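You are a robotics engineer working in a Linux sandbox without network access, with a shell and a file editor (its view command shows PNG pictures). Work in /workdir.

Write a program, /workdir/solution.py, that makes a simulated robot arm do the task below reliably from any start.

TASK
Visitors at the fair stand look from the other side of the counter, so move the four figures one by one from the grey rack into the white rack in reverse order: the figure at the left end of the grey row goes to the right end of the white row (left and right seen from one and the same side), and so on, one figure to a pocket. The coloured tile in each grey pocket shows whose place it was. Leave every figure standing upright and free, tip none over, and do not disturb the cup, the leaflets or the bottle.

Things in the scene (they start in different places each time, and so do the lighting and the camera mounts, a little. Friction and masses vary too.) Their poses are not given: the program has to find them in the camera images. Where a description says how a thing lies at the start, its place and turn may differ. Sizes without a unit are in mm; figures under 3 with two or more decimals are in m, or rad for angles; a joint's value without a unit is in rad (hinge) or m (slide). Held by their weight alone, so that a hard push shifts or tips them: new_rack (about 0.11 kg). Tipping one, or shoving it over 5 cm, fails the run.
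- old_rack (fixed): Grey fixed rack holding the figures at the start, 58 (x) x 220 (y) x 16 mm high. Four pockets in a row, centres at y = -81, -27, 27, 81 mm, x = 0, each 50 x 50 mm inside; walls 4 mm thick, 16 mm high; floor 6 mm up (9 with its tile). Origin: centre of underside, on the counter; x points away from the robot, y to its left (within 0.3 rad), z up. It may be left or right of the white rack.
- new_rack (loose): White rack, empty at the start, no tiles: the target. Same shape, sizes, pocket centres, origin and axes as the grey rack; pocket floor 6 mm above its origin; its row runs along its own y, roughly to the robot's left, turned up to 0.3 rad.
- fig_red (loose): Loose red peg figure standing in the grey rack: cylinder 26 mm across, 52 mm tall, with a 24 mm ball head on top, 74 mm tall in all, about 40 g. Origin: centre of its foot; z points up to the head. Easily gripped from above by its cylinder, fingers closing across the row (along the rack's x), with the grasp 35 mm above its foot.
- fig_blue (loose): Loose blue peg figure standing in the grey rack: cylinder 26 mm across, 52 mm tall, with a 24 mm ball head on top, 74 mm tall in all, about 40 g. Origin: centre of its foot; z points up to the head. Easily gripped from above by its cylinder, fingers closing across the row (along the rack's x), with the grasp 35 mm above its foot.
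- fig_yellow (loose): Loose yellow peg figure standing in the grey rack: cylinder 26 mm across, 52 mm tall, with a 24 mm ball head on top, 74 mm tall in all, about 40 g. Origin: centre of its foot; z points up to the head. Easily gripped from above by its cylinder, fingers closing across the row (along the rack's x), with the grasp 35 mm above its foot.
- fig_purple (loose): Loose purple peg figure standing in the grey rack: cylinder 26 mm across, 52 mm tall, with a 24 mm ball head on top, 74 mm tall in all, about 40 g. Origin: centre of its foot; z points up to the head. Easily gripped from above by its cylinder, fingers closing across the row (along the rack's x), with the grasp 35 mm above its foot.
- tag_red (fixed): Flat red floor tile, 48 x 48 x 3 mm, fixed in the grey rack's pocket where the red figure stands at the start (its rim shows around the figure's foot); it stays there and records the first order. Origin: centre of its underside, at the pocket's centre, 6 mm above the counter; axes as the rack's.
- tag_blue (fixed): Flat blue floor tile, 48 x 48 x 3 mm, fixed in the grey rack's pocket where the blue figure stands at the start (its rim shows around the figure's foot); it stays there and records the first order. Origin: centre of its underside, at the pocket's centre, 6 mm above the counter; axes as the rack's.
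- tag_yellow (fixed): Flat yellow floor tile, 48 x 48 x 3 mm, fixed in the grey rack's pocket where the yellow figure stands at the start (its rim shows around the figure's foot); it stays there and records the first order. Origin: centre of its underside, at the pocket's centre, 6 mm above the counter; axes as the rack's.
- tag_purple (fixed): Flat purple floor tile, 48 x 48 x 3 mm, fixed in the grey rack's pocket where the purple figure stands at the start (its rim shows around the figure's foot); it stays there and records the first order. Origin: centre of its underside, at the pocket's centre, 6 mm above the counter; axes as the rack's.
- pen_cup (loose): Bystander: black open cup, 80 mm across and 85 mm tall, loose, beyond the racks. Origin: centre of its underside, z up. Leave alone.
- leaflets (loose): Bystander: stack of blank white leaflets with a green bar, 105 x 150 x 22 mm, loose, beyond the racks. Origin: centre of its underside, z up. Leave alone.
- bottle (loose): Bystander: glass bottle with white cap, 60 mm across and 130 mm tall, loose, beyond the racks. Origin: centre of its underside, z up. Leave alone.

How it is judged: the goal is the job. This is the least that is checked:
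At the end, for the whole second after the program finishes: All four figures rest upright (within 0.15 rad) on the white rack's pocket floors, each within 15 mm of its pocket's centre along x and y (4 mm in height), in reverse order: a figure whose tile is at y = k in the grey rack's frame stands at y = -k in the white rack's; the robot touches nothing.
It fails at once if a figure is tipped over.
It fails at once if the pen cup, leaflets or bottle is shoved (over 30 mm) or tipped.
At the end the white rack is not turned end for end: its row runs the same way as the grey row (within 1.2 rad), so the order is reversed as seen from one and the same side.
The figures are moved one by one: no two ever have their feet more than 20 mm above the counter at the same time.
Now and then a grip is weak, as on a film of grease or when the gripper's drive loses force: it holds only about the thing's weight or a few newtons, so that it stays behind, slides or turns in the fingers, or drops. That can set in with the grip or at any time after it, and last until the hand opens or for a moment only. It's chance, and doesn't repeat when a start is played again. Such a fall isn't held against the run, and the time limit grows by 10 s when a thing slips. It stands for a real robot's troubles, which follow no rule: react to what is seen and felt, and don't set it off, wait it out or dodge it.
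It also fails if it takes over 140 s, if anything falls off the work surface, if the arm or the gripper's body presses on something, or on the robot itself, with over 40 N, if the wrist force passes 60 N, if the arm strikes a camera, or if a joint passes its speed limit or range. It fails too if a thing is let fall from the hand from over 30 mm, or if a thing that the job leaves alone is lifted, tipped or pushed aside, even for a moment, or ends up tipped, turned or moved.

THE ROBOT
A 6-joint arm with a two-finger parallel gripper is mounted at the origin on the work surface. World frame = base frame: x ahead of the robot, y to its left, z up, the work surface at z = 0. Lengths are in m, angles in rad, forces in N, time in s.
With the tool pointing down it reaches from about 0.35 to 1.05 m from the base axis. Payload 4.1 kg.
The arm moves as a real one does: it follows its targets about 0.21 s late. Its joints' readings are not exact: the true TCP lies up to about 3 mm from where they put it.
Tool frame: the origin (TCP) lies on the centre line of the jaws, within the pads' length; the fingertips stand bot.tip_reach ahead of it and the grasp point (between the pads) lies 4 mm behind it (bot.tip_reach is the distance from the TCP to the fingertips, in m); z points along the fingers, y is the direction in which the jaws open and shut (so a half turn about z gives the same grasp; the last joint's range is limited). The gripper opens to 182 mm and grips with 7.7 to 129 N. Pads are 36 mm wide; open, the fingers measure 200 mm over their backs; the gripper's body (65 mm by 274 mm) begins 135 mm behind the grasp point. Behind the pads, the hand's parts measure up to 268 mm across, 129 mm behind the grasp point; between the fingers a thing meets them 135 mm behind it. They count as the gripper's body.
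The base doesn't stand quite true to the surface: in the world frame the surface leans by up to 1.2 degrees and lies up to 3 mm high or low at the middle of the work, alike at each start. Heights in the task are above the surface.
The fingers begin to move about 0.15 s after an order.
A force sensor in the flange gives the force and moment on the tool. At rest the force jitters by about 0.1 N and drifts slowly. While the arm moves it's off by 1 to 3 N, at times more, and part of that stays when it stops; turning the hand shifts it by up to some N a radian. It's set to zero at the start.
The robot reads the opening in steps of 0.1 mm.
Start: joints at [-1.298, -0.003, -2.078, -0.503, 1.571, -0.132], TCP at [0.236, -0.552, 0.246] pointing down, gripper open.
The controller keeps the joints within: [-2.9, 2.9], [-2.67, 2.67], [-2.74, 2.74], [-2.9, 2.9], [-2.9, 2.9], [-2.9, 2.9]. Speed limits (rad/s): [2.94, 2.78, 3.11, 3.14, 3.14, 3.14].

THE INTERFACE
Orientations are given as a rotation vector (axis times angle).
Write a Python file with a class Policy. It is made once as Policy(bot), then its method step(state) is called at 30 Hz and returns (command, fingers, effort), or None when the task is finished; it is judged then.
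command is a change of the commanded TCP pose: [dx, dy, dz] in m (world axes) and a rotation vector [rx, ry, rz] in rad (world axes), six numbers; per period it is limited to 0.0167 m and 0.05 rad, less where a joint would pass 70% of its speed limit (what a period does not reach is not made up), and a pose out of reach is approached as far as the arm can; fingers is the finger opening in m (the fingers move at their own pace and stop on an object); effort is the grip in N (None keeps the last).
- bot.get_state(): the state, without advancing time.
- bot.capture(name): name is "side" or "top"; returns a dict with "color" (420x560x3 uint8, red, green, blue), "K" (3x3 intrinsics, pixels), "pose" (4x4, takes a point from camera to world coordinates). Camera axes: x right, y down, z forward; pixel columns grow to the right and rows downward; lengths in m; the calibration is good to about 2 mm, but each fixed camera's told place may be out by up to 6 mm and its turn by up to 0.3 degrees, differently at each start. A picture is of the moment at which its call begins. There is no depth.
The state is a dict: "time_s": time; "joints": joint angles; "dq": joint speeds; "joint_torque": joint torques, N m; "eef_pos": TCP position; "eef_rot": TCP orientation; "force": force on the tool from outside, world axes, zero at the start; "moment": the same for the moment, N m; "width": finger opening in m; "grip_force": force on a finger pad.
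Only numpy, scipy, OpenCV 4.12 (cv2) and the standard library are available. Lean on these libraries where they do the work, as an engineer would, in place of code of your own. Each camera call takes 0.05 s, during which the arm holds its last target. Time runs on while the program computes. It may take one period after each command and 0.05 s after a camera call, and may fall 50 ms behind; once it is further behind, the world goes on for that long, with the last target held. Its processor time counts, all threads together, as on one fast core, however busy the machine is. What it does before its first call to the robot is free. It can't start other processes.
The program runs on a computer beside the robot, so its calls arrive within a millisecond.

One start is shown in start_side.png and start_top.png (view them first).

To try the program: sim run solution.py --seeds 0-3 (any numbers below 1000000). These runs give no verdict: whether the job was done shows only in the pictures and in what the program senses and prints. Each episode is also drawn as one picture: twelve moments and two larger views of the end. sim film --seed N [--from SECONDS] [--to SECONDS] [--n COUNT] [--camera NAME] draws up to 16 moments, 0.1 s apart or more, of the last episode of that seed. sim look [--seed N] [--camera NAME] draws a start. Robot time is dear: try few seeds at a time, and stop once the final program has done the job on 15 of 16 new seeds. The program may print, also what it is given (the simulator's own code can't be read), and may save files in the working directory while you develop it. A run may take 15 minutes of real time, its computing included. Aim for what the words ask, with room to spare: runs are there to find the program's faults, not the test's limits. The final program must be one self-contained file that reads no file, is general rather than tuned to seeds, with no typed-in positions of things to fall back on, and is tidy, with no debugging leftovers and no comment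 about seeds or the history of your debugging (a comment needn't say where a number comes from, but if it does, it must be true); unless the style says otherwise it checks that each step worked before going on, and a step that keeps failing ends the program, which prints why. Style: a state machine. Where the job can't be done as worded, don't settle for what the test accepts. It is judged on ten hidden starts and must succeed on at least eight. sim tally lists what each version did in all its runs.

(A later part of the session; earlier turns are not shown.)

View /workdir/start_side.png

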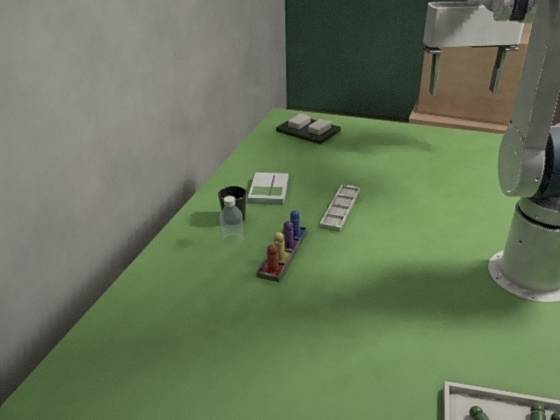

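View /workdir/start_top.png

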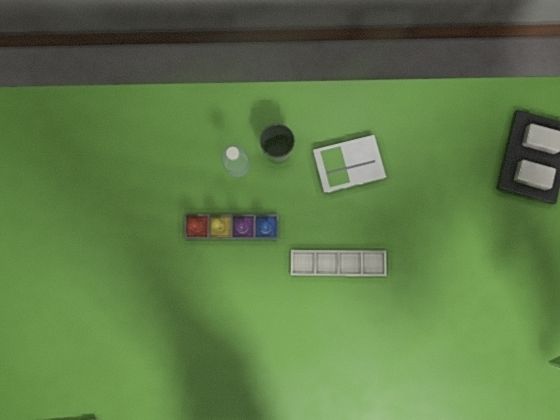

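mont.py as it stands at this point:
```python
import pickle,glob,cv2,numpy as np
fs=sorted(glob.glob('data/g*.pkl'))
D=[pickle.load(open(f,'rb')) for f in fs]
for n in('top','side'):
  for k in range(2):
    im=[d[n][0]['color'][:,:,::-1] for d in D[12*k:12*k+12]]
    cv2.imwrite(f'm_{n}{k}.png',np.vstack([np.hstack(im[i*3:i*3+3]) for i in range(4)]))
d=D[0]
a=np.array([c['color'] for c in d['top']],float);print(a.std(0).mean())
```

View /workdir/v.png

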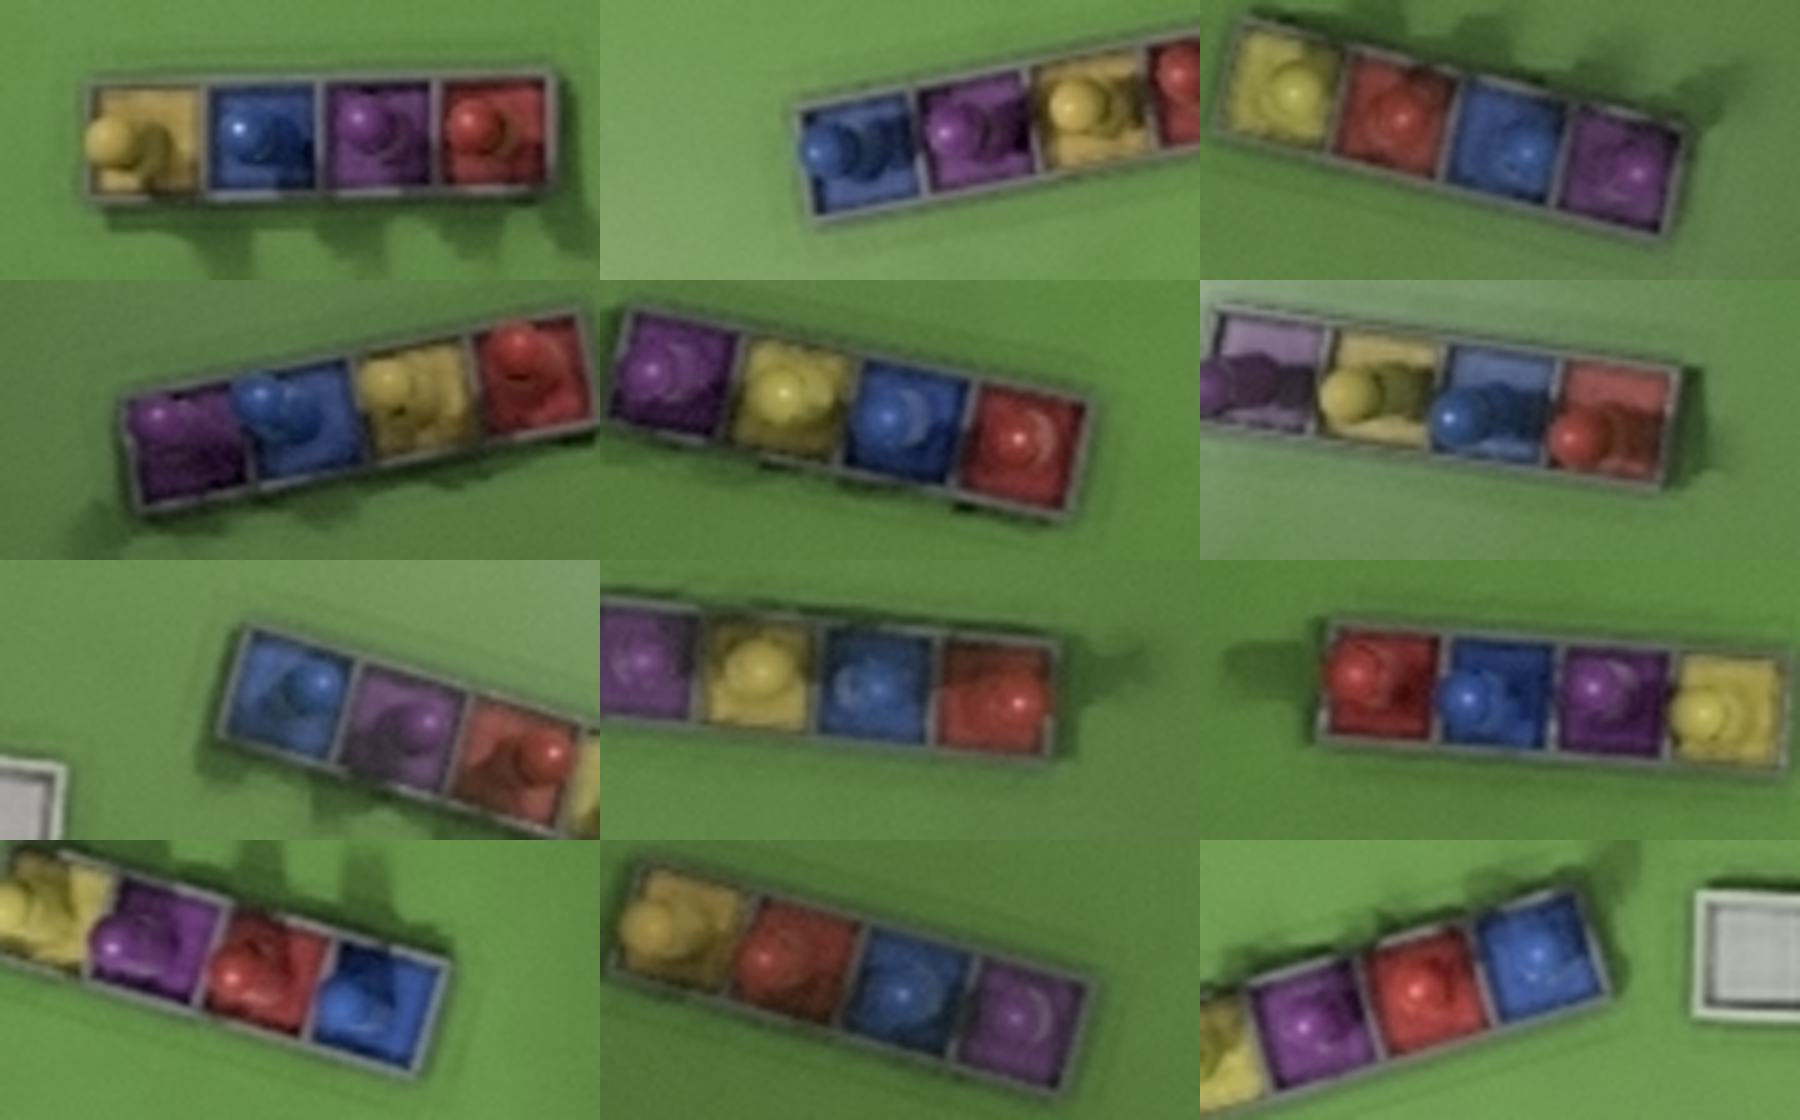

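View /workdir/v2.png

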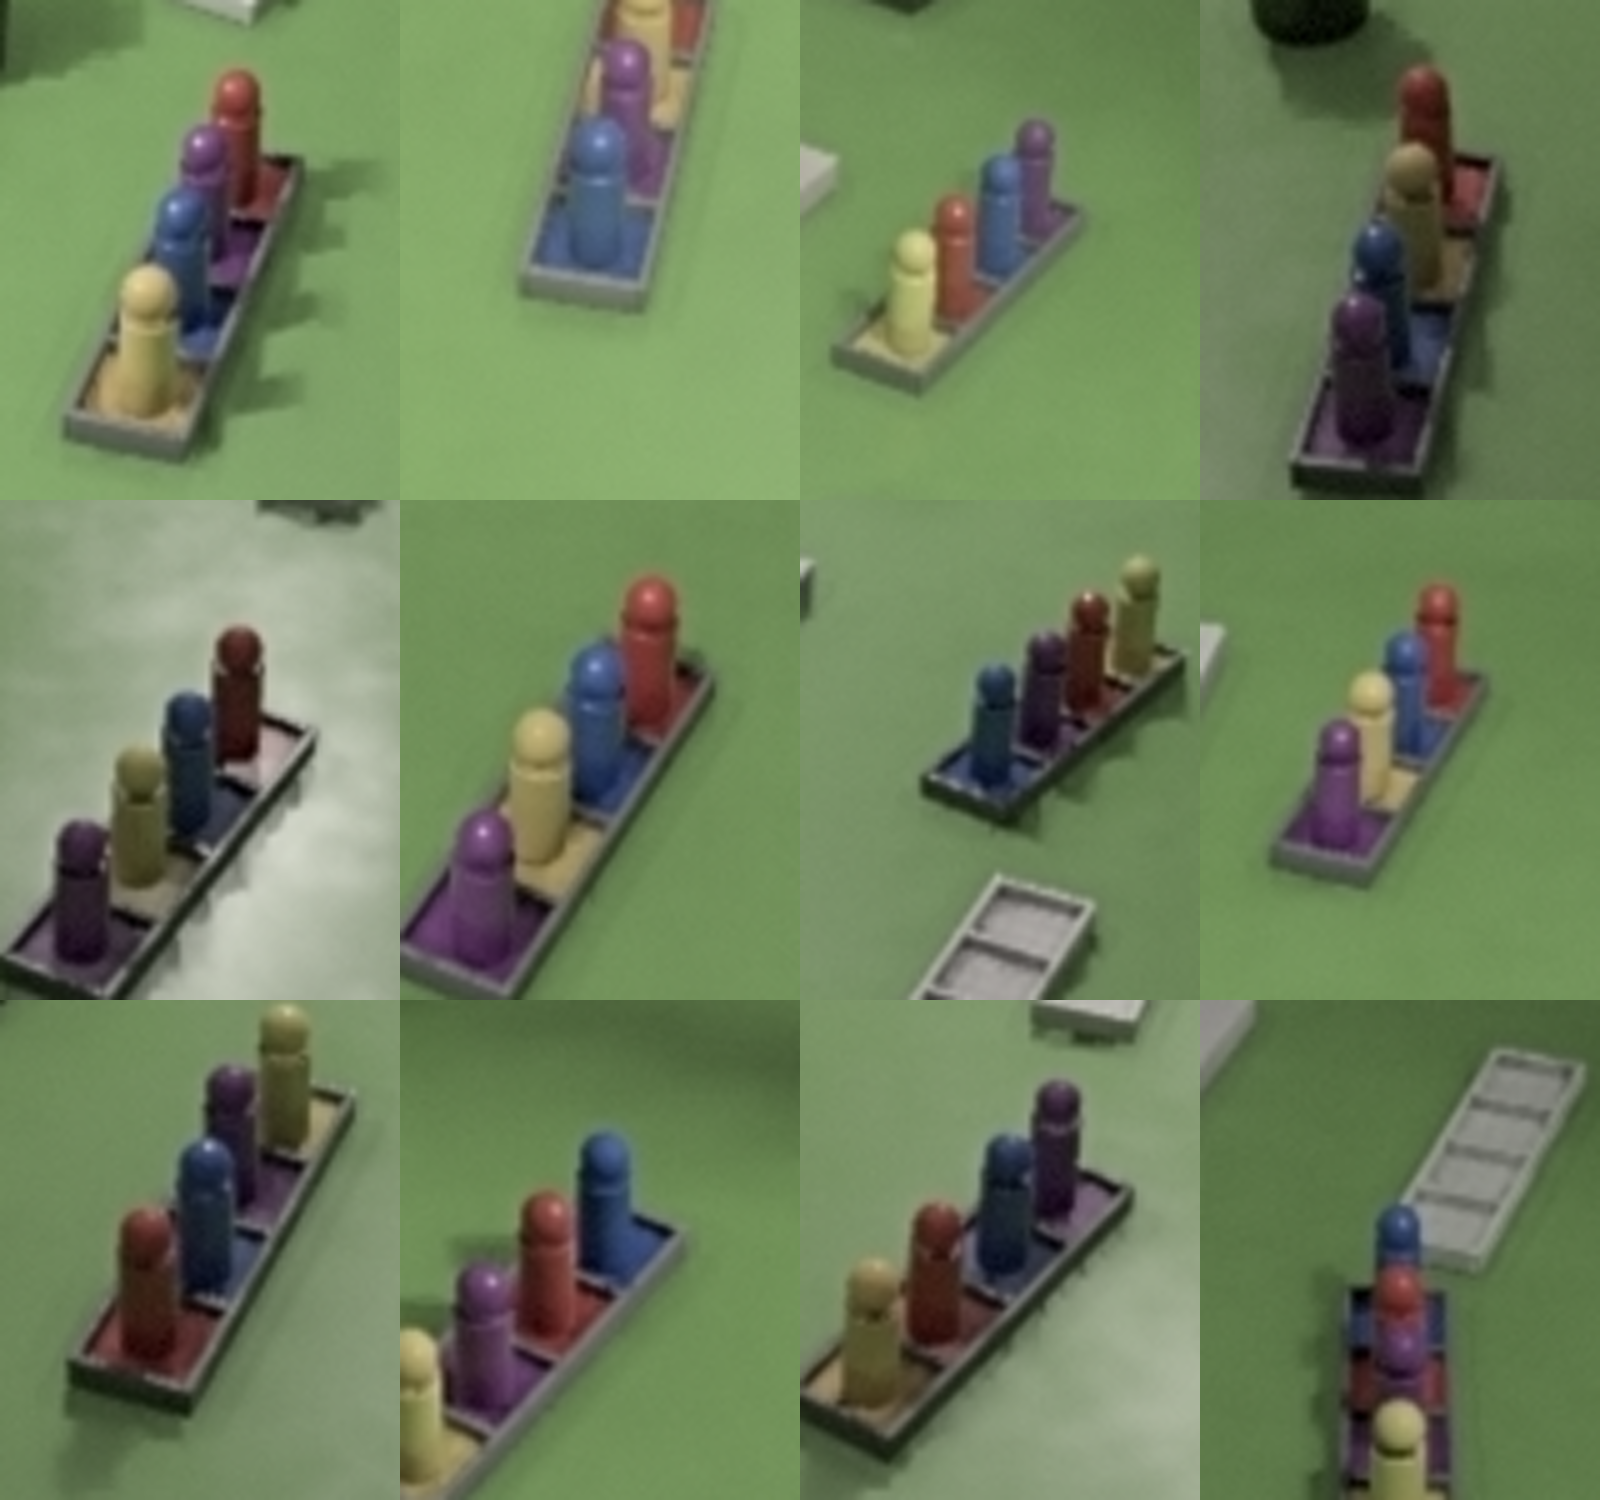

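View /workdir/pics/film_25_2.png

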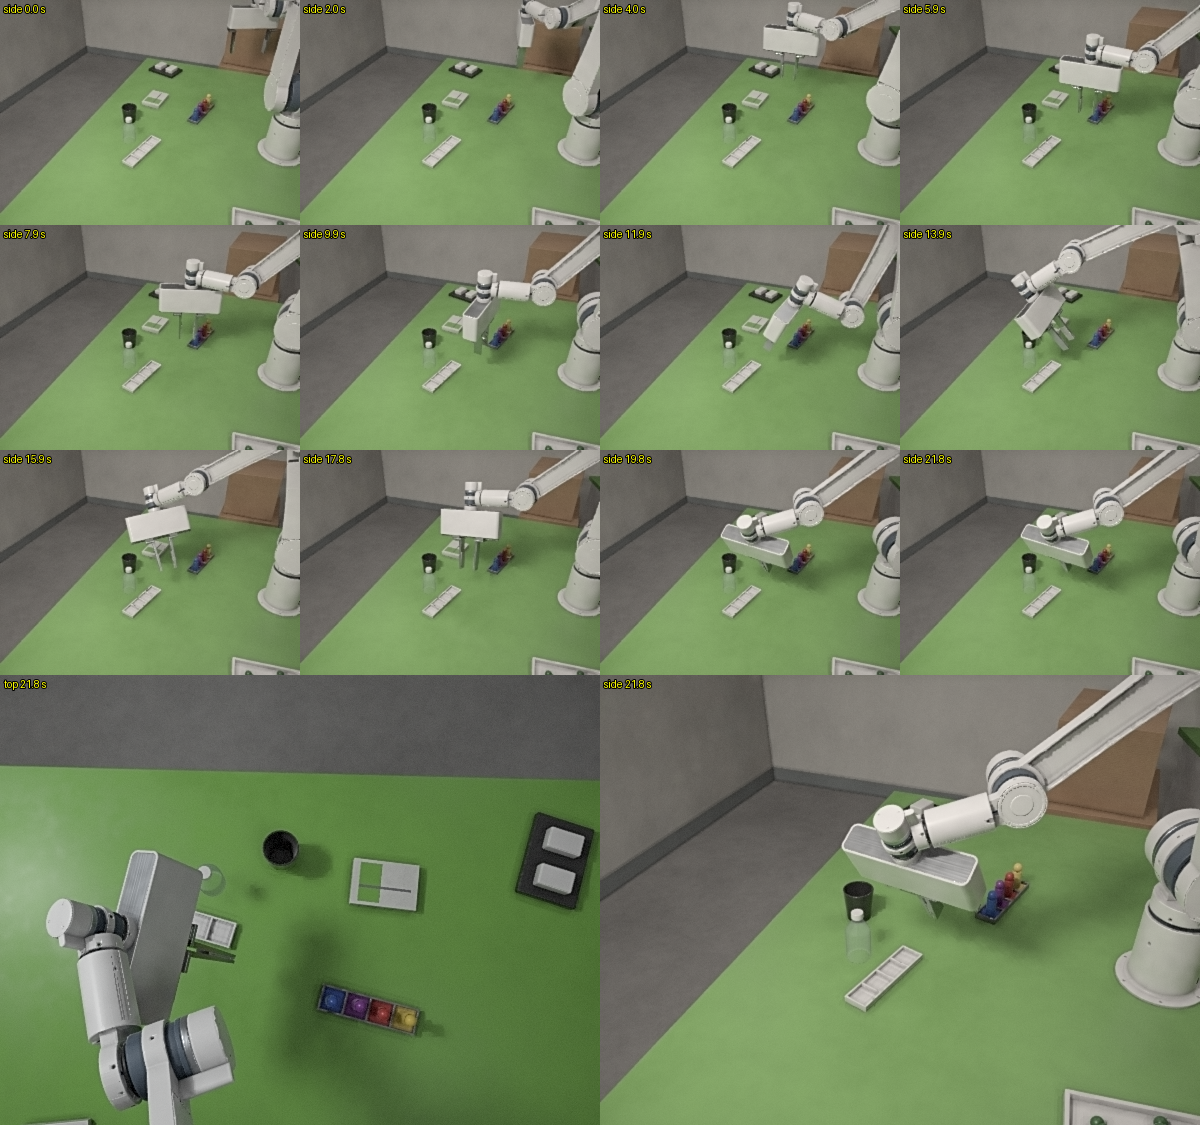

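```bash
cd /workdir; cat > vis.py <<'E'
import cv2
import numpy as np
from scipy.ndimage import map_coordinates
from scipy.optimize import minimize
from scipy.spatial.transform import Rotation

cv2.setNumThreads(1)

# ---------------------------------------------------------------- sizes (m)
RACK_HALF = np.array([0.029, 0.110])
RACK_HEIGHT = 0.016
POCKET_Y = (-0.081, -0.027, 0.027, 0.081)
POCKET_HALF = 0.025
WHITE_FLOOR, GREY_FLOOR = 0.006, 0.009
BODY_RADIUS, BODY_HEIGHT = 0.013, 0.052
HEAD_RADIUS, HEAD_CENTRE = 0.012, 0.062
FIGURE_HEIGHT = 0.074
PAD_HALF_WIDTH = 0.018
FINGER_THICKNESS = 0.008
HUES = {"red": (2, 20), "yellow": (50, 20), "blue": (212, 28), "purple": (292, 35)}  # centre, half range (deg)
UP = np.array([0.0, 0.0, 1.0])
CAMERAS = ("top", "side")
FINE = 4  # supersampling of drawn silhouettes


def unit(v):
    return v / np.linalg.norm(v)


def box_corners(xs, ys, zs):
    return np.array([(x, y, z) for x in xs for y in ys for z in zs])


# ---------------------------------------------------------------- vision
class View:
    """A picture with its camera model; `shift` is the hand-eye correction in pixels."""

    def __init__(self, shots, shift):
        self.rgb = np.mean([s["color"] for s in shots], axis=0, dtype=np.float32)
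        self.K = np.array(shots[0]["K"], float)
        self.K[:2, 2] += shift
        pose = np.array(shots[0]["pose"], float)
        self.axes, self.centre = pose[:3, :3], pose[:3, 3]
        self._masks = None

    def project(self, points):
        p = (np.asarray(points) - self.centre) @ self.axes @ self.K.T
        return p[..., :2] / p[..., 2:]

    def on_plane(self, pixels, z):
        pixels = np.asarray(pixels, float)
        rays = np.concatenate([pixels, np.ones_like(pixels[..., :1])], -1) @ np.linalg.inv(self.K).T @ self.axes.T
        return self.centre + rays * (z - self.centre[2]) / rays[..., 2:]

    def colour_mask(self, colour):
        if self._masks is None:
            hue, sat, val = cv2.split(cv2.cvtColor(self.rgb, cv2.COLOR_RGB2HSV))
            vivid = (sat > 0.25) & (sat * val > 10)
            self._masks = {name: vivid & (np.abs((hue - mid + 180) % 360 - 180) < half)
                           for name, (mid, half) in HUES.items()}
        return self._masks[colour]

    def greenness(self):
        r, g, b = cv2.split(self.rgb)
        return g - (r + b) / 2


class Window:
    """A square cut from a view, in which convex solids can be drawn."""

    def __init__(self, view, point, half):
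        self.view, self.size = view, 2 * half
        self.corner = np.round(view.project(point)).astype(int) - half

    def cut(self, image):
        move = np.float32([[1, 0, -self.corner[0]], [0, 1, -self.corner[1]]])
        return cv2.warpAffine(image.astype(np.float32), move, (self.size, self.size))

    def draw(self, solids):
        """Share of each pixel that the solids (arrays of corner points) cover."""
        canvas = np.zeros((self.size * FINE,) * 2, np.uint8)
        for solid in solids:
            fine = (self.view.project(solid) - self.corner + 0.5) * FINE - 0.5
            cv2.fillConvexPoly(canvas, cv2.convexHull(np.round(fine * 16).astype(np.int32)), 255, shift=4)
        return cv2.resize(canvas, (self.size, self.size), interpolation=cv2.INTER_AREA) / np.float32(255)


class Rack:
    def __init__(self, x, y, z, yaw):
        self.origin, self.yaw = np.array([x, y, z]), yaw
        c, s = np.cos(yaw), np.sin(yaw)
        self.axes = np.array([[c, -s, 0], [s, c, 0], [0, 0, 1]])

    def to_world(self, local):
        return self.origin + np.asarray(local) @ self.axes.T

    def to_local(self, point):
        return (np.asarray(point) - self.origin) @ self.axes

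    def solid(self):
        return self.to_world(box_corners(RACK_HALF[0] * np.array([-1, 1]), RACK_HALF[1] * np.array([-1, 1]),
                                         (0, RACK_HEIGHT)))

    def pocket_solid(self, index, floor):
        span = np.array([-POCKET_HALF, POCKET_HALF])
        return self.to_world(box_corners(span, POCKET_Y[index] + span, (floor, RACK_HEIGHT)))


class Figure:
    def __init__(self, foot, axis=UP, score=0.0):
        self.foot, self.axis, self.score = np.array(foot, float), unit(np.array(axis, float)), score

    @property
    def lean(self):
        return float(np.arccos(np.clip(self.axis[2], -1, 1)))

    def at(self, height):
        return self.foot + height * self.axis

    def solids(self, view):
        """The body, and the outline of the head as the view sees it."""
        return [np.vstack([circle(self.at(h), self.axis, BODY_RADIUS) for h in (0, BODY_HEIGHT)]),
                circle(self.at(HEAD_CENTRE), unit(self.at(HEAD_CENTRE) - view.centre), HEAD_RADIUS)]


RING = np.array([(np.cos(a), np.sin(a)) for a in np.linspace(0, 2 * np.pi, 20, endpoint=False)])


def circle(centre, normal, radius):
    x, y, z = normal
    first = unit(np.array([0, -z, y] if abs(x) < 0.8 else [z, 0, -x]))
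    a, b, c = first
    return centre + radius * RING @ np.array([first, (y * c - z * b, z * a - x * c, x * b - y * a)])


def descend(cost, start, steps, evaluations=250):
    """Nelder-Mead search from `start`, with the given first step for each parameter."""
    steps = np.asarray(steps, float)
    simplex = np.vstack([np.zeros(len(steps)), np.eye(len(steps))])
    fit = minimize(lambda u: cost(start + u * steps), simplex[0], method="Nelder-Mead",
                   options=dict(initial_simplex=simplex, xatol=0.04, fatol=np.inf, maxfev=evaluations))
    return start + fit.x * steps, fit.fun


def spot_grey_rack(top):
    """Rough pose of the grey rack and the colours of its pockets, from four colour patches in a row."""
    patches = {}
    for colour in HUES:
        mask = cv2.morphologyEx(top.colour_mask(colour).astype(np.uint8), cv2.MORPH_OPEN, np.ones((3, 3)))
        _, _, stats, centres = cv2.connectedComponentsWithStats(mask)
        fitting = [i for i in range(1, len(stats)) if 120 < stats[i, cv2.CC_STAT_AREA] < 900]
        patches[colour] = [top.on_plane(centres[i], GREY_FLOOR) for i in fitting]
    best = (0.012, None, None)
    for row in itertools.product(*patches.values()):
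        order = np.argsort([p[1] for p in row])
        points = np.array(row)[order]
        along = np.array(POCKET_Y) @ points
        rack = Rack(*points.mean(0)[:2], 0.0, np.arctan2(-along[0], along[1]))
        misfit = np.abs(rack.to_local(points)[:, :2] - [(0, y) for y in POCKET_Y]).max()
        if misfit < best[0]:
            best = (misfit, rack, [list(HUES)[i] for i in order])
    return best[1:]


def spot_white_rack(top):
    """Rough pose of the white rack: the best match of a pale 58 x 220 mm patch with counter all round it."""
    cell = 0.003
    height, width = top.rgb.shape[:2]
    seen = top.on_plane([(0, 0), (width, 0), (0, height), (width, height)], RACK_HEIGHT)
    xs, ys = (np.arange(seen[:, i].min(), seen[:, i].max(), cell) for i in (0, 1))
    grid = np.stack(np.meshgrid(xs, ys, [RACK_HEIGHT], indexing="ij"), -1)[:, :, 0]
    pale = np.clip(1.3 - top.greenness() / 20, 0, 1) * (top.rgb.min(2) > 70)
    pale = cv2.remap(pale.astype(np.float32), top.project(grid).astype(np.float32), None, cv2.INTER_LINEAR)
    offsets = np.arange(-45, 46) * cell
    patch = np.stack(np.meshgrid(offsets, offsets, [0], indexing="ij"), -1)[:, :, 0]
    best = (0.55, None)
    for yaw in np.arange(-0.48, 0.49, 0.06):
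        outside = (np.abs(Rack(0, 0, 0, yaw).to_local(patch)[..., :2]) - RACK_HALF).max(-1)
        inner, rim = outside < 0, (outside > 0.002) & (outside < 0.014)
        match = cv2.filter2D(pale, -1, (inner / inner.sum() - rim / rim.sum()).astype(np.float32))
        i, j = np.unravel_index(match.argmax(), match.shape)
        if match[i, j] > best[0]:
            best = (match[i, j], Rack(xs[i], ys[j], 0.0, yaw))
    return best[1]


def fit_rack(views, rough):
    """Fits the rack's outline to the step from rack to green counter in all the views."""
    images = [cv2.GaussianBlur(np.clip(v.greenness(), 0, None), (0, 0), 0.6) for v in views]
    along = np.linspace(0.04, 0.96, 24)[:, None, None]

    def contrast(view, image, rack, reach):
        corners = view.project(rack.solid())
        start = corners[cv2.convexHull(corners.astype(np.float32), returnPoints=False)[:, 0]]
        edge = np.roll(start, -1, 0) - start
        length = np.linalg.norm(edge, axis=1)
        outward = edge[:, ::-1] * (1, -1) / length[:, None]
        points = start + along * edge
        out, inside = (map_coordinates(image, (points + s * reach * outward).T[::-1], order=1) for s in (1, -1))
        return ((out - inside) / (out + inside + 30)).mean(1) @ length / length.sum()

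    def cost(p, reach):
        return -np.mean([contrast(v, image, Rack(*p), reach) for v, image in zip(views, images)])

    starts = [np.r_[rough.origin + dz * UP, rough.yaw] for dz in np.arange(-0.02, 0.021, 0.004)]
    pose = min(starts, key=lambda p: cost(p, 2.5))
    for reach, step in ((2.5, 0.004), (1.0, 0.0015)):
        pose, _ = descend(lambda p: cost(p, reach), pose, (step, step, step, 10 * step))
    return Rack(*pose)


class Evidence:
    """Scores poses of one figure by how well its silhouette covers its colour in the views."""

    def __init__(self, views, colour, near, ignored, half=40):
        self.layers = []
        for view in views:
            window = Window(view, near, half)
            own = window.cut(view.colour_mask(colour))
            others = window.cut(np.any([view.colour_mask(c) for c in HUES if c != colour], axis=0))
            unknown = cv2.dilate(window.draw(ignored), np.ones((2, 2)))
            self.layers.append((window, own * (1 - unknown) - (1 - own) * (1 - 0.6 * others)))

    def score(self, figure):
        return sum(float((w.draw(figure.solids(w.view)) * weight).sum()) for w, weight in self.layers)

    def fit_upright(self, foot):
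        xy, cost = descend(lambda p: -self.score(Figure((*p, foot[2]))), foot[:2], (0.004, 0.004))
        return Figure((*xy, foot[2]), UP, -cost)
E
sed -i '1i import itertools\n' vis.py
cat > t1.py <<'E'
import pickle,glob,time
from vis import *
fs=sorted(glob.glob('data/g*.pkl'))
O=[]
def ov(v,c,solids,h=50):
    w=Window(v,c,h);im=cv2.resize(w.cut(v.rgb).astype(np.uint8)[...,::-1],None,fx=4,fy=4,interpolation=cv2.INTER_CUBIC)
    for s in solids:
        p=((v.project(s)-w.corner+.5)*4-.5)*16
        cv2.polylines(im,[cv2.convexHull(p.astype(np.int32))],True,(255,0,255),1,cv2.LINE_AA,4)
    return im
if __name__=='__main__':
  np.set_printoptions(precision=1,suppress=True,linewidth=200)
  for f in fs:
    d=pickle.load(open(f,'rb'));t=time.time()
    V=[View(d[n],0) for n in CAMERAS]
    g,cols=spot_grey_rack(V[0]);w=spot_white_rack(V[0])
    # crude inter-camera alignment for this test only
    w1=fit_rack(V[:1],w); w1=Rack(*V[0].on_plane(V[0].project(w1.origin),0),w1.yaw)
    w2=fit_rack(V[1:],w1)
    V[1]=View(d['side'],V[1].project(w2.origin)-V[1].project(w1.origin))
    w=fit_rack(V,w);g=fit_rack(V,g);F=[]
    for i,c in enumerate(cols):
        p=g.to_world((0,POCKET_Y[i],GREY_FLOOR));F.append(Evidence(V,c,p+.03*UP,[g.pocket_solid(i,GREY_FLOOR)]).fit_upright(p))
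    print(g.origin*1e3,w.origin*1e3,round(g.yaw,2),round(w.yaw,2),*[(g.to_local(f.foot)[:2]-(0,y))*1e3 for f,y in zip(F,POCKET_Y)],[int(f.score) for f in F],round(time.time()-t,2))
    O.append(np.hstack([ov(v,g.origin+.02*UP,[g.solid()]+sum([f.solids(v) for f in F],[])) for v in V]+[ov(v,w.origin,[w.solid()]) for v in V]))
  cv2.imwrite('v.png',np.vstack(O[:4]));cv2.imwrite('v2.png',np.vstack(O[4:8]))
E
python3 t1.py
```

View /workdir/v2.png

```text
[520.6 188.    2.2] [ 570.8 -164.8   -2.5] 0.05 -0.21 [-2.8  5.2] [-5.8  1.4] [-3.5 -0.9] [-1.1  3.3] [23, -9, 69, 129] 0.29
[558.1 222.3  -4.1] [ 501.8 -132.7   -3. ] 0.17 0.24 [ 1.4 -9.5] [ -5.1 -13.6] [-5.3 -4.4] [-4.3 -4.3] [-56, 87, -43, 131] 0.28
[ 546.7 -188.4    4.2] [503.2 161.3  -1.4] -0.21 0.2 [3.5 8.9] [-12.1   5.5] [-5.8  9.3] [-8.8  0.5] [-121, 38, 5, 92] 0.28
[631.5 282.1   0.2] [ 626.7 -252.5   -8.9] 0.22 0.13 [ 2.8 -8.9] [  0.2 -13.8] [0.3 2.2] [-2.3 -6.4] [-9, 106, -19, -77] 0.28
[474.  213.3   8. ] [ 459.6 -203.9   -7.9] -0.2 -0.23 [-3.2  4.4] [-6.3  2.5] [-4.7  3.1] [-6.3 -4.1] [-37, -68, 31, -125] 0.27
Traceback (most recent call last):
  File "/workdir/t1.py", line 21, in <module>
    w=fit_rack(V,w);g=fit_rack(V,g);F=[]
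                      ~~~~~~~~^^^^^
  File "/workdir/vis.py", line 207, in fit_rack
    starts = [np.r_[rough.origin + dz * UP, rough.yaw] for dz in np.arange(-0.02, 0.021, 0.004)]
                    ^^^^^^^^^^^^
AttributeError: 'NoneType' object has no attribute 'origin'
```

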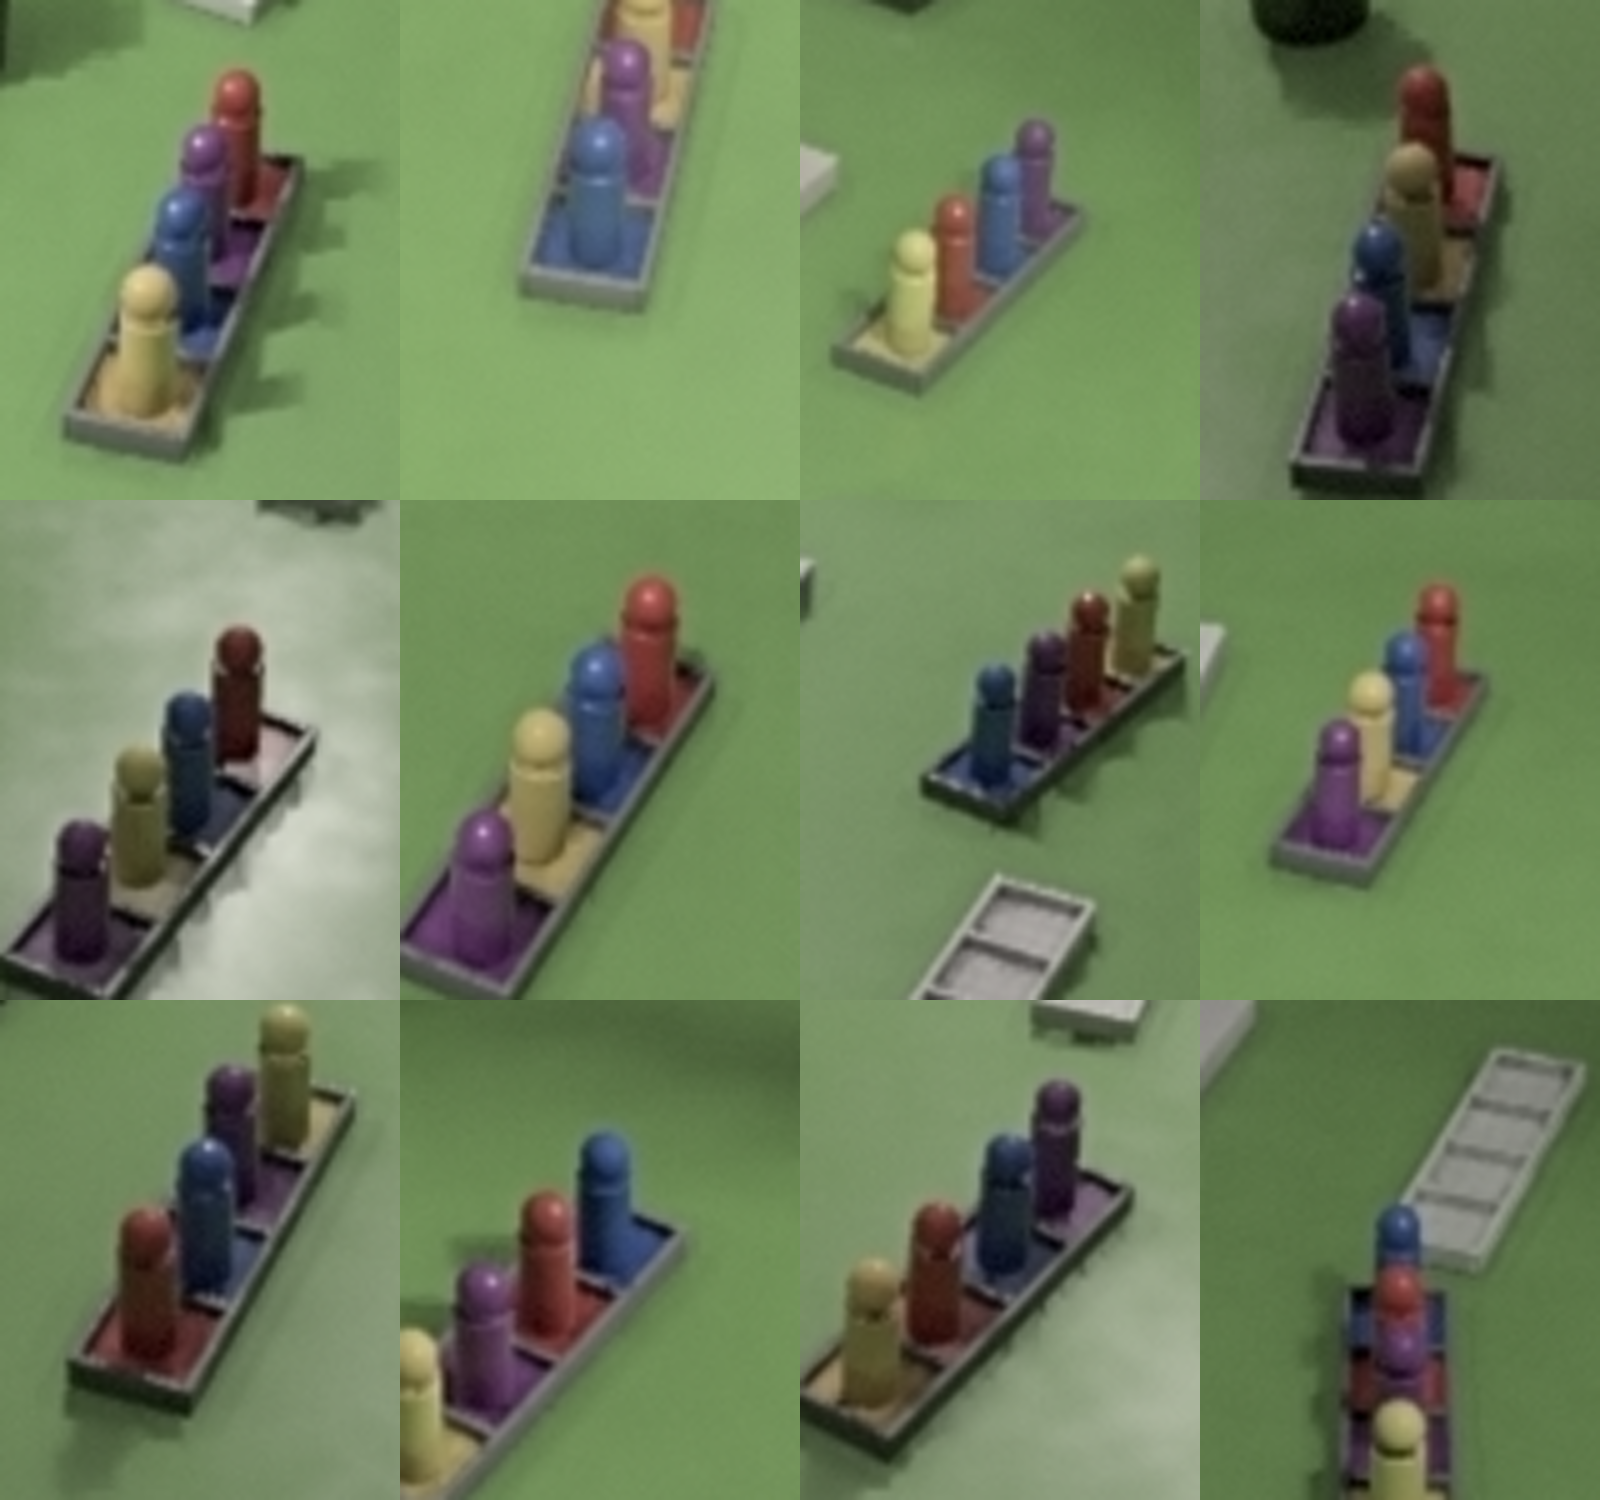

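```bash
cd /workdir; python3 - <<'E'
import re
s=open('vis.py').read()
a=s.index('def spot_grey_rack');b=s.index('def fit_rack')
s=s[:a]+'''def spot_rack(top, likeness):
    """Rough pose of the rack-sized patch that stands out best in `likeness` (0 to 1 for each pixel), or None."""
    cell = 0.003
    height, width = likeness.shape
    seen = top.on_plane([(0, 0), (width, 0), (0, height), (width, height)], RACK_HEIGHT)
    xs, ys = (np.arange(seen[:, i].min(), seen[:, i].max(), cell) for i in (0, 1))
    grid = np.stack(np.meshgrid(xs, ys, [RACK_HEIGHT], indexing="ij"), -1)[:, :, 0]
    plan = cv2.remap(likeness.astype(np.float32), top.project(grid).astype(np.float32), None, cv2.INTER_LINEAR)
    offsets = np.arange(-45, 46) * cell
    patch = np.stack(np.meshgrid(offsets, offsets, [0], indexing="ij"), -1)[:, :, 0]
    best_match, best = 0.45, None
    for yaw in np.arange(-0.48, 0.49, 0.06):
        outside = (np.abs(Rack(0, 0, 0, yaw).to_local(patch)[..., :2]) - RACK_HALF).max(-1)
        inner, rim = outside < 0, (outside > 0.002) & (outside < 0.014)
        match = cv2.filter2D(plan, -1, (inner / inner.sum() - rim / rim.sum()).astype(np.float32))
        i, j = np.unravel_index(match.argmax(), match.shape)
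        if match[i, j] > best_match:
            best_match, best = match[i, j], Rack(xs[i], ys[j], 0.0, yaw)
    return best


def spot_grey_rack(top):
    coloured = np.any([top.colour_mask(c) for c in HUES], axis=0).astype(np.uint8)
    return spot_rack(top, cv2.dilate(coloured, np.ones((3, 3))))


def spot_white_rack(top):
    coloured = np.any([top.colour_mask(c) for c in HUES], axis=0)
    return spot_rack(top, np.clip(1.3 - top.greenness() / 20, 0, 1) * (top.rgb.min(2) > 70) * ~coloured)


def read_tiles(top, rack):
    """The colour that fills each pocket of the grey rack."""
    window = Window(top, rack.origin, 64)
    pockets = [window.draw([rack.pocket_solid(i, GREY_FLOOR)]) for i in range(len(POCKET_Y))]
    return [max(HUES, key=lambda c: (window.cut(top.colour_mask(c)) * pocket).sum()) for pocket in pockets]


'''+s[b:]
s=s.replace('import itertools\n\n','').replace('sat > 0.25','sat > 0.2')
open('vis.py','w').write(s)
s=open('t1.py').read()
s=s.replace('g,cols=spot_grey_rack(V[0])','g=spot_grey_rack(V[0]);cols=read_tiles(V[0],g)')
s=s.replace("[ov(v,w.origin,[w.solid()]) for v in V]))","[ov(v,w.origin,[w.solid()]) for v in V[1:]]+[mk(v,g.origin+.02*UP) for v in V]))")
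s=s.replace("if __name__","""def mk(v,c):
    w=Window(v,c,50);im=sum(w.cut(v.colour_mask(k))[...,None]*np.array(b) for k,b in zip(HUES,[(0,0,255),(0,255,255),(255,0,0),(255,0,255)]))
    return cv2.resize(im.astype(np.uint8),None,fx=4,fy=4,interpolation=0)
if __name__""")
open('t1.py','w').write(s)
E
python3 t1.py
```

View /workdir/v.png

```text
[520.6 188.    2.4] [ 570.8 -164.8   -2.5] 0.05 -0.21 [-2.9  4.9] [-4.4  2.4] [-3.  -1.6] [-1.7  2.3] [26, 12, 91, 148] 0.4
[558.1 222.3  -4.1] [ 501.8 -132.7   -3. ] 0.17 0.24 [ 1.1 -4.1] [ -4.4 -14.3] [-8.2 -8.1] [-3.6 -4.8] [-57, 107, 30, 161] 0.41
[ 546.7 -188.3    4.2] [503.2 161.3  -1.4] -0.21 0.2 [ 1.9 10.5] [-12.2   5.4] [-6.4  9. ] [-8.8  0.5] [-81, 54, 12, 91] 0.4
[631.5 282.2   0.2] [ 626.7 -252.5   -8.9] 0.22 0.13 [ 0.9 -5.8] [  0.6 -12.7] [0.7 1.7] [-2.1 -6.6] [-9, 125, 1, -57] 0.4
[474.  213.3   8.1] [ 459.6 -203.9   -7.9] -0.2 -0.23 [-3.5  6.1] [-6.9  2.3] [-4.2  3.4] [-6.6 -3.6] [-34, -43, 67, -90] 0.39
[438.5 313.6   6.9] [645.6 -61.7  -3.3] -0.13 -0.29 [-8.2  0.8] [-6.  -1.7] [-1.8 -2.4] [-4.3  4.8] [50, 51, 134, 11] 0.39
[ 507.6 -234.2    1.4] [478.2  62.8  -7.7] -0.26 -0.09 [-9.2 24.2] [-5.2 14.7] [-3.6  0.1] [-5.7 15. ] [36, 4, -81, 34] 0.4
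[ 499.2 -152.7    0.2] [445.4 209.8  -1.6] -0.07 0.07 [-11.3  13.5] [-10.1  11.7] [-2.3 14.7] [-7.5 10.8] [24, -12, 47, 31] 0.39
[510.3 214.3   9.5] [ 403.2 -268.7  -11.3] -0.1 0.21 [-10.4  21.1] [-6.4  6.5] [-8.8  1.8] [0.4 2.9] [-1, -97, 33, 6] 0.4
[528.  287.6   6. ] [ 430.4 -275.    -3.6] -0.24 0.05 [-6.2  0.6] [-3.5 -1.3] [-7.9 -3.7] [-3.1 -2.2] [42, 68, 17, 133] 0.38
[485.1 193.7  11.9] [ 497.4 -152.8   -8.8] -0.26 0.03 [ 9.1 -0.3] [-5.8 -1.5] [-6.2 14.2] [-1.1 -0.8] [-144, 10, -26, 66] 0.39
[495.1  95.6   4.1] [ 512.1 -167.4   -2.3] 0.27 -0.06 [-0.6  0.2] [ 0.5 -2.2] [ -2.8 -12.7] [ 0.7 -0.6] [-25, 15, 23, 144] 0.38
[589.4 246.3   8.3] [ 424.2 -270.9   -9.1] 0.01 0.29 [-0.7  8.4] [-6.7 -0.1] [-8.9  8.1] [-6. -1.] [31, 31, 53, -32] 0.39
[ 572.3 -280.1   -8.7] [489.5 239.1  -5. ] -0.25 -0.23 [2.3 9.6] [-2.8 14.4] [-7.8 17.1] [-10.    8.8] [-17, 80, 10, -1] 0.4
[419.1 152.4   1.5] [ 522.8 -117.5   -3.4] 0.09 0.2 [6.9 7.1] [ 1.7 -4.3] [ 4.6 -4.1] [ 4.1 -3.9] [-184, 20, 44, 177] 0.39
[ 537.1 -170.3    3.5] [516.8  98.   -6.8] -0.24 -0.17 [ 5.4 11. ] [-6.2 15.1] [-9.1 11.3] [-2.8 13.2] [-82, 88, -12, -6] 0.41
[ 410.9 -182.9    4.7] [598.8 229.6  -2.9] -0.24 -0.27 [-4.7 16.3] [-9.2 15.4] [-9.  15.7] [-9.2 13.9] [61, 29, 14, 52] 0.4
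[ 420.5 -167.1    6.5] [579.1 125.4  -2.2] -0.29 0.14 [ 0.3 13.8] [-4.   6.3] [-5.  13.7] [-6.8 12.2] [-7, 78, 56, 45] 0.38
[502.5 204.    9.6] [ 601.6 -238.2   -3.2] -0.13 -0.28 [-9.3  7.1] [-11.    5.5] [-5.1 -0.2] [-5.6  5. ] [110, 30, 93, 61] 0.38
[ 503.6 -186.5   -4.2] [547.8 183.2  -4.6] -0.07 -0.1 [-9.7  6. ] [-7.7  9.4] [-7.7  8.1] [-3.6  3.7] [14, 28, -5, 103] 0.39
[651.4 -81.3  -8.2] [463.3 248.1  -5.6] -0.27 -0.2 [-0.8 11.3] [-6.7 11.4] [-7.1  8.7] [-9.2  9.2] [-134, 93, 4, 1] 0.41
[478.7 193.6   7.3] [ 511.5 -162.8   -6. ] -0.15 0.2 [-5.6  9.1] [-9.   8.1] [-5.9  4.4] [ 1.2 -3.2] [23, -108, 40, 114] 0.4
[ 540.3 -187.8  -10.8] [516.7 124.6  -4.3] -0.28 -0.22 [3.  9.4] [-11.8   4. ] [-8.5 -9.6] [-3.5 -0.2] [-154, -50, 92, 24] 0.41
[ 561.9 -145.7    2.4] [629.8 258.9  -5. ] 0.17 -0.08 [ 2.5 10. ] [-0.2 -1.3] [-2.9  7.8] [-10.7   6.6] [-144, -118, 11, -163] 0.41
```

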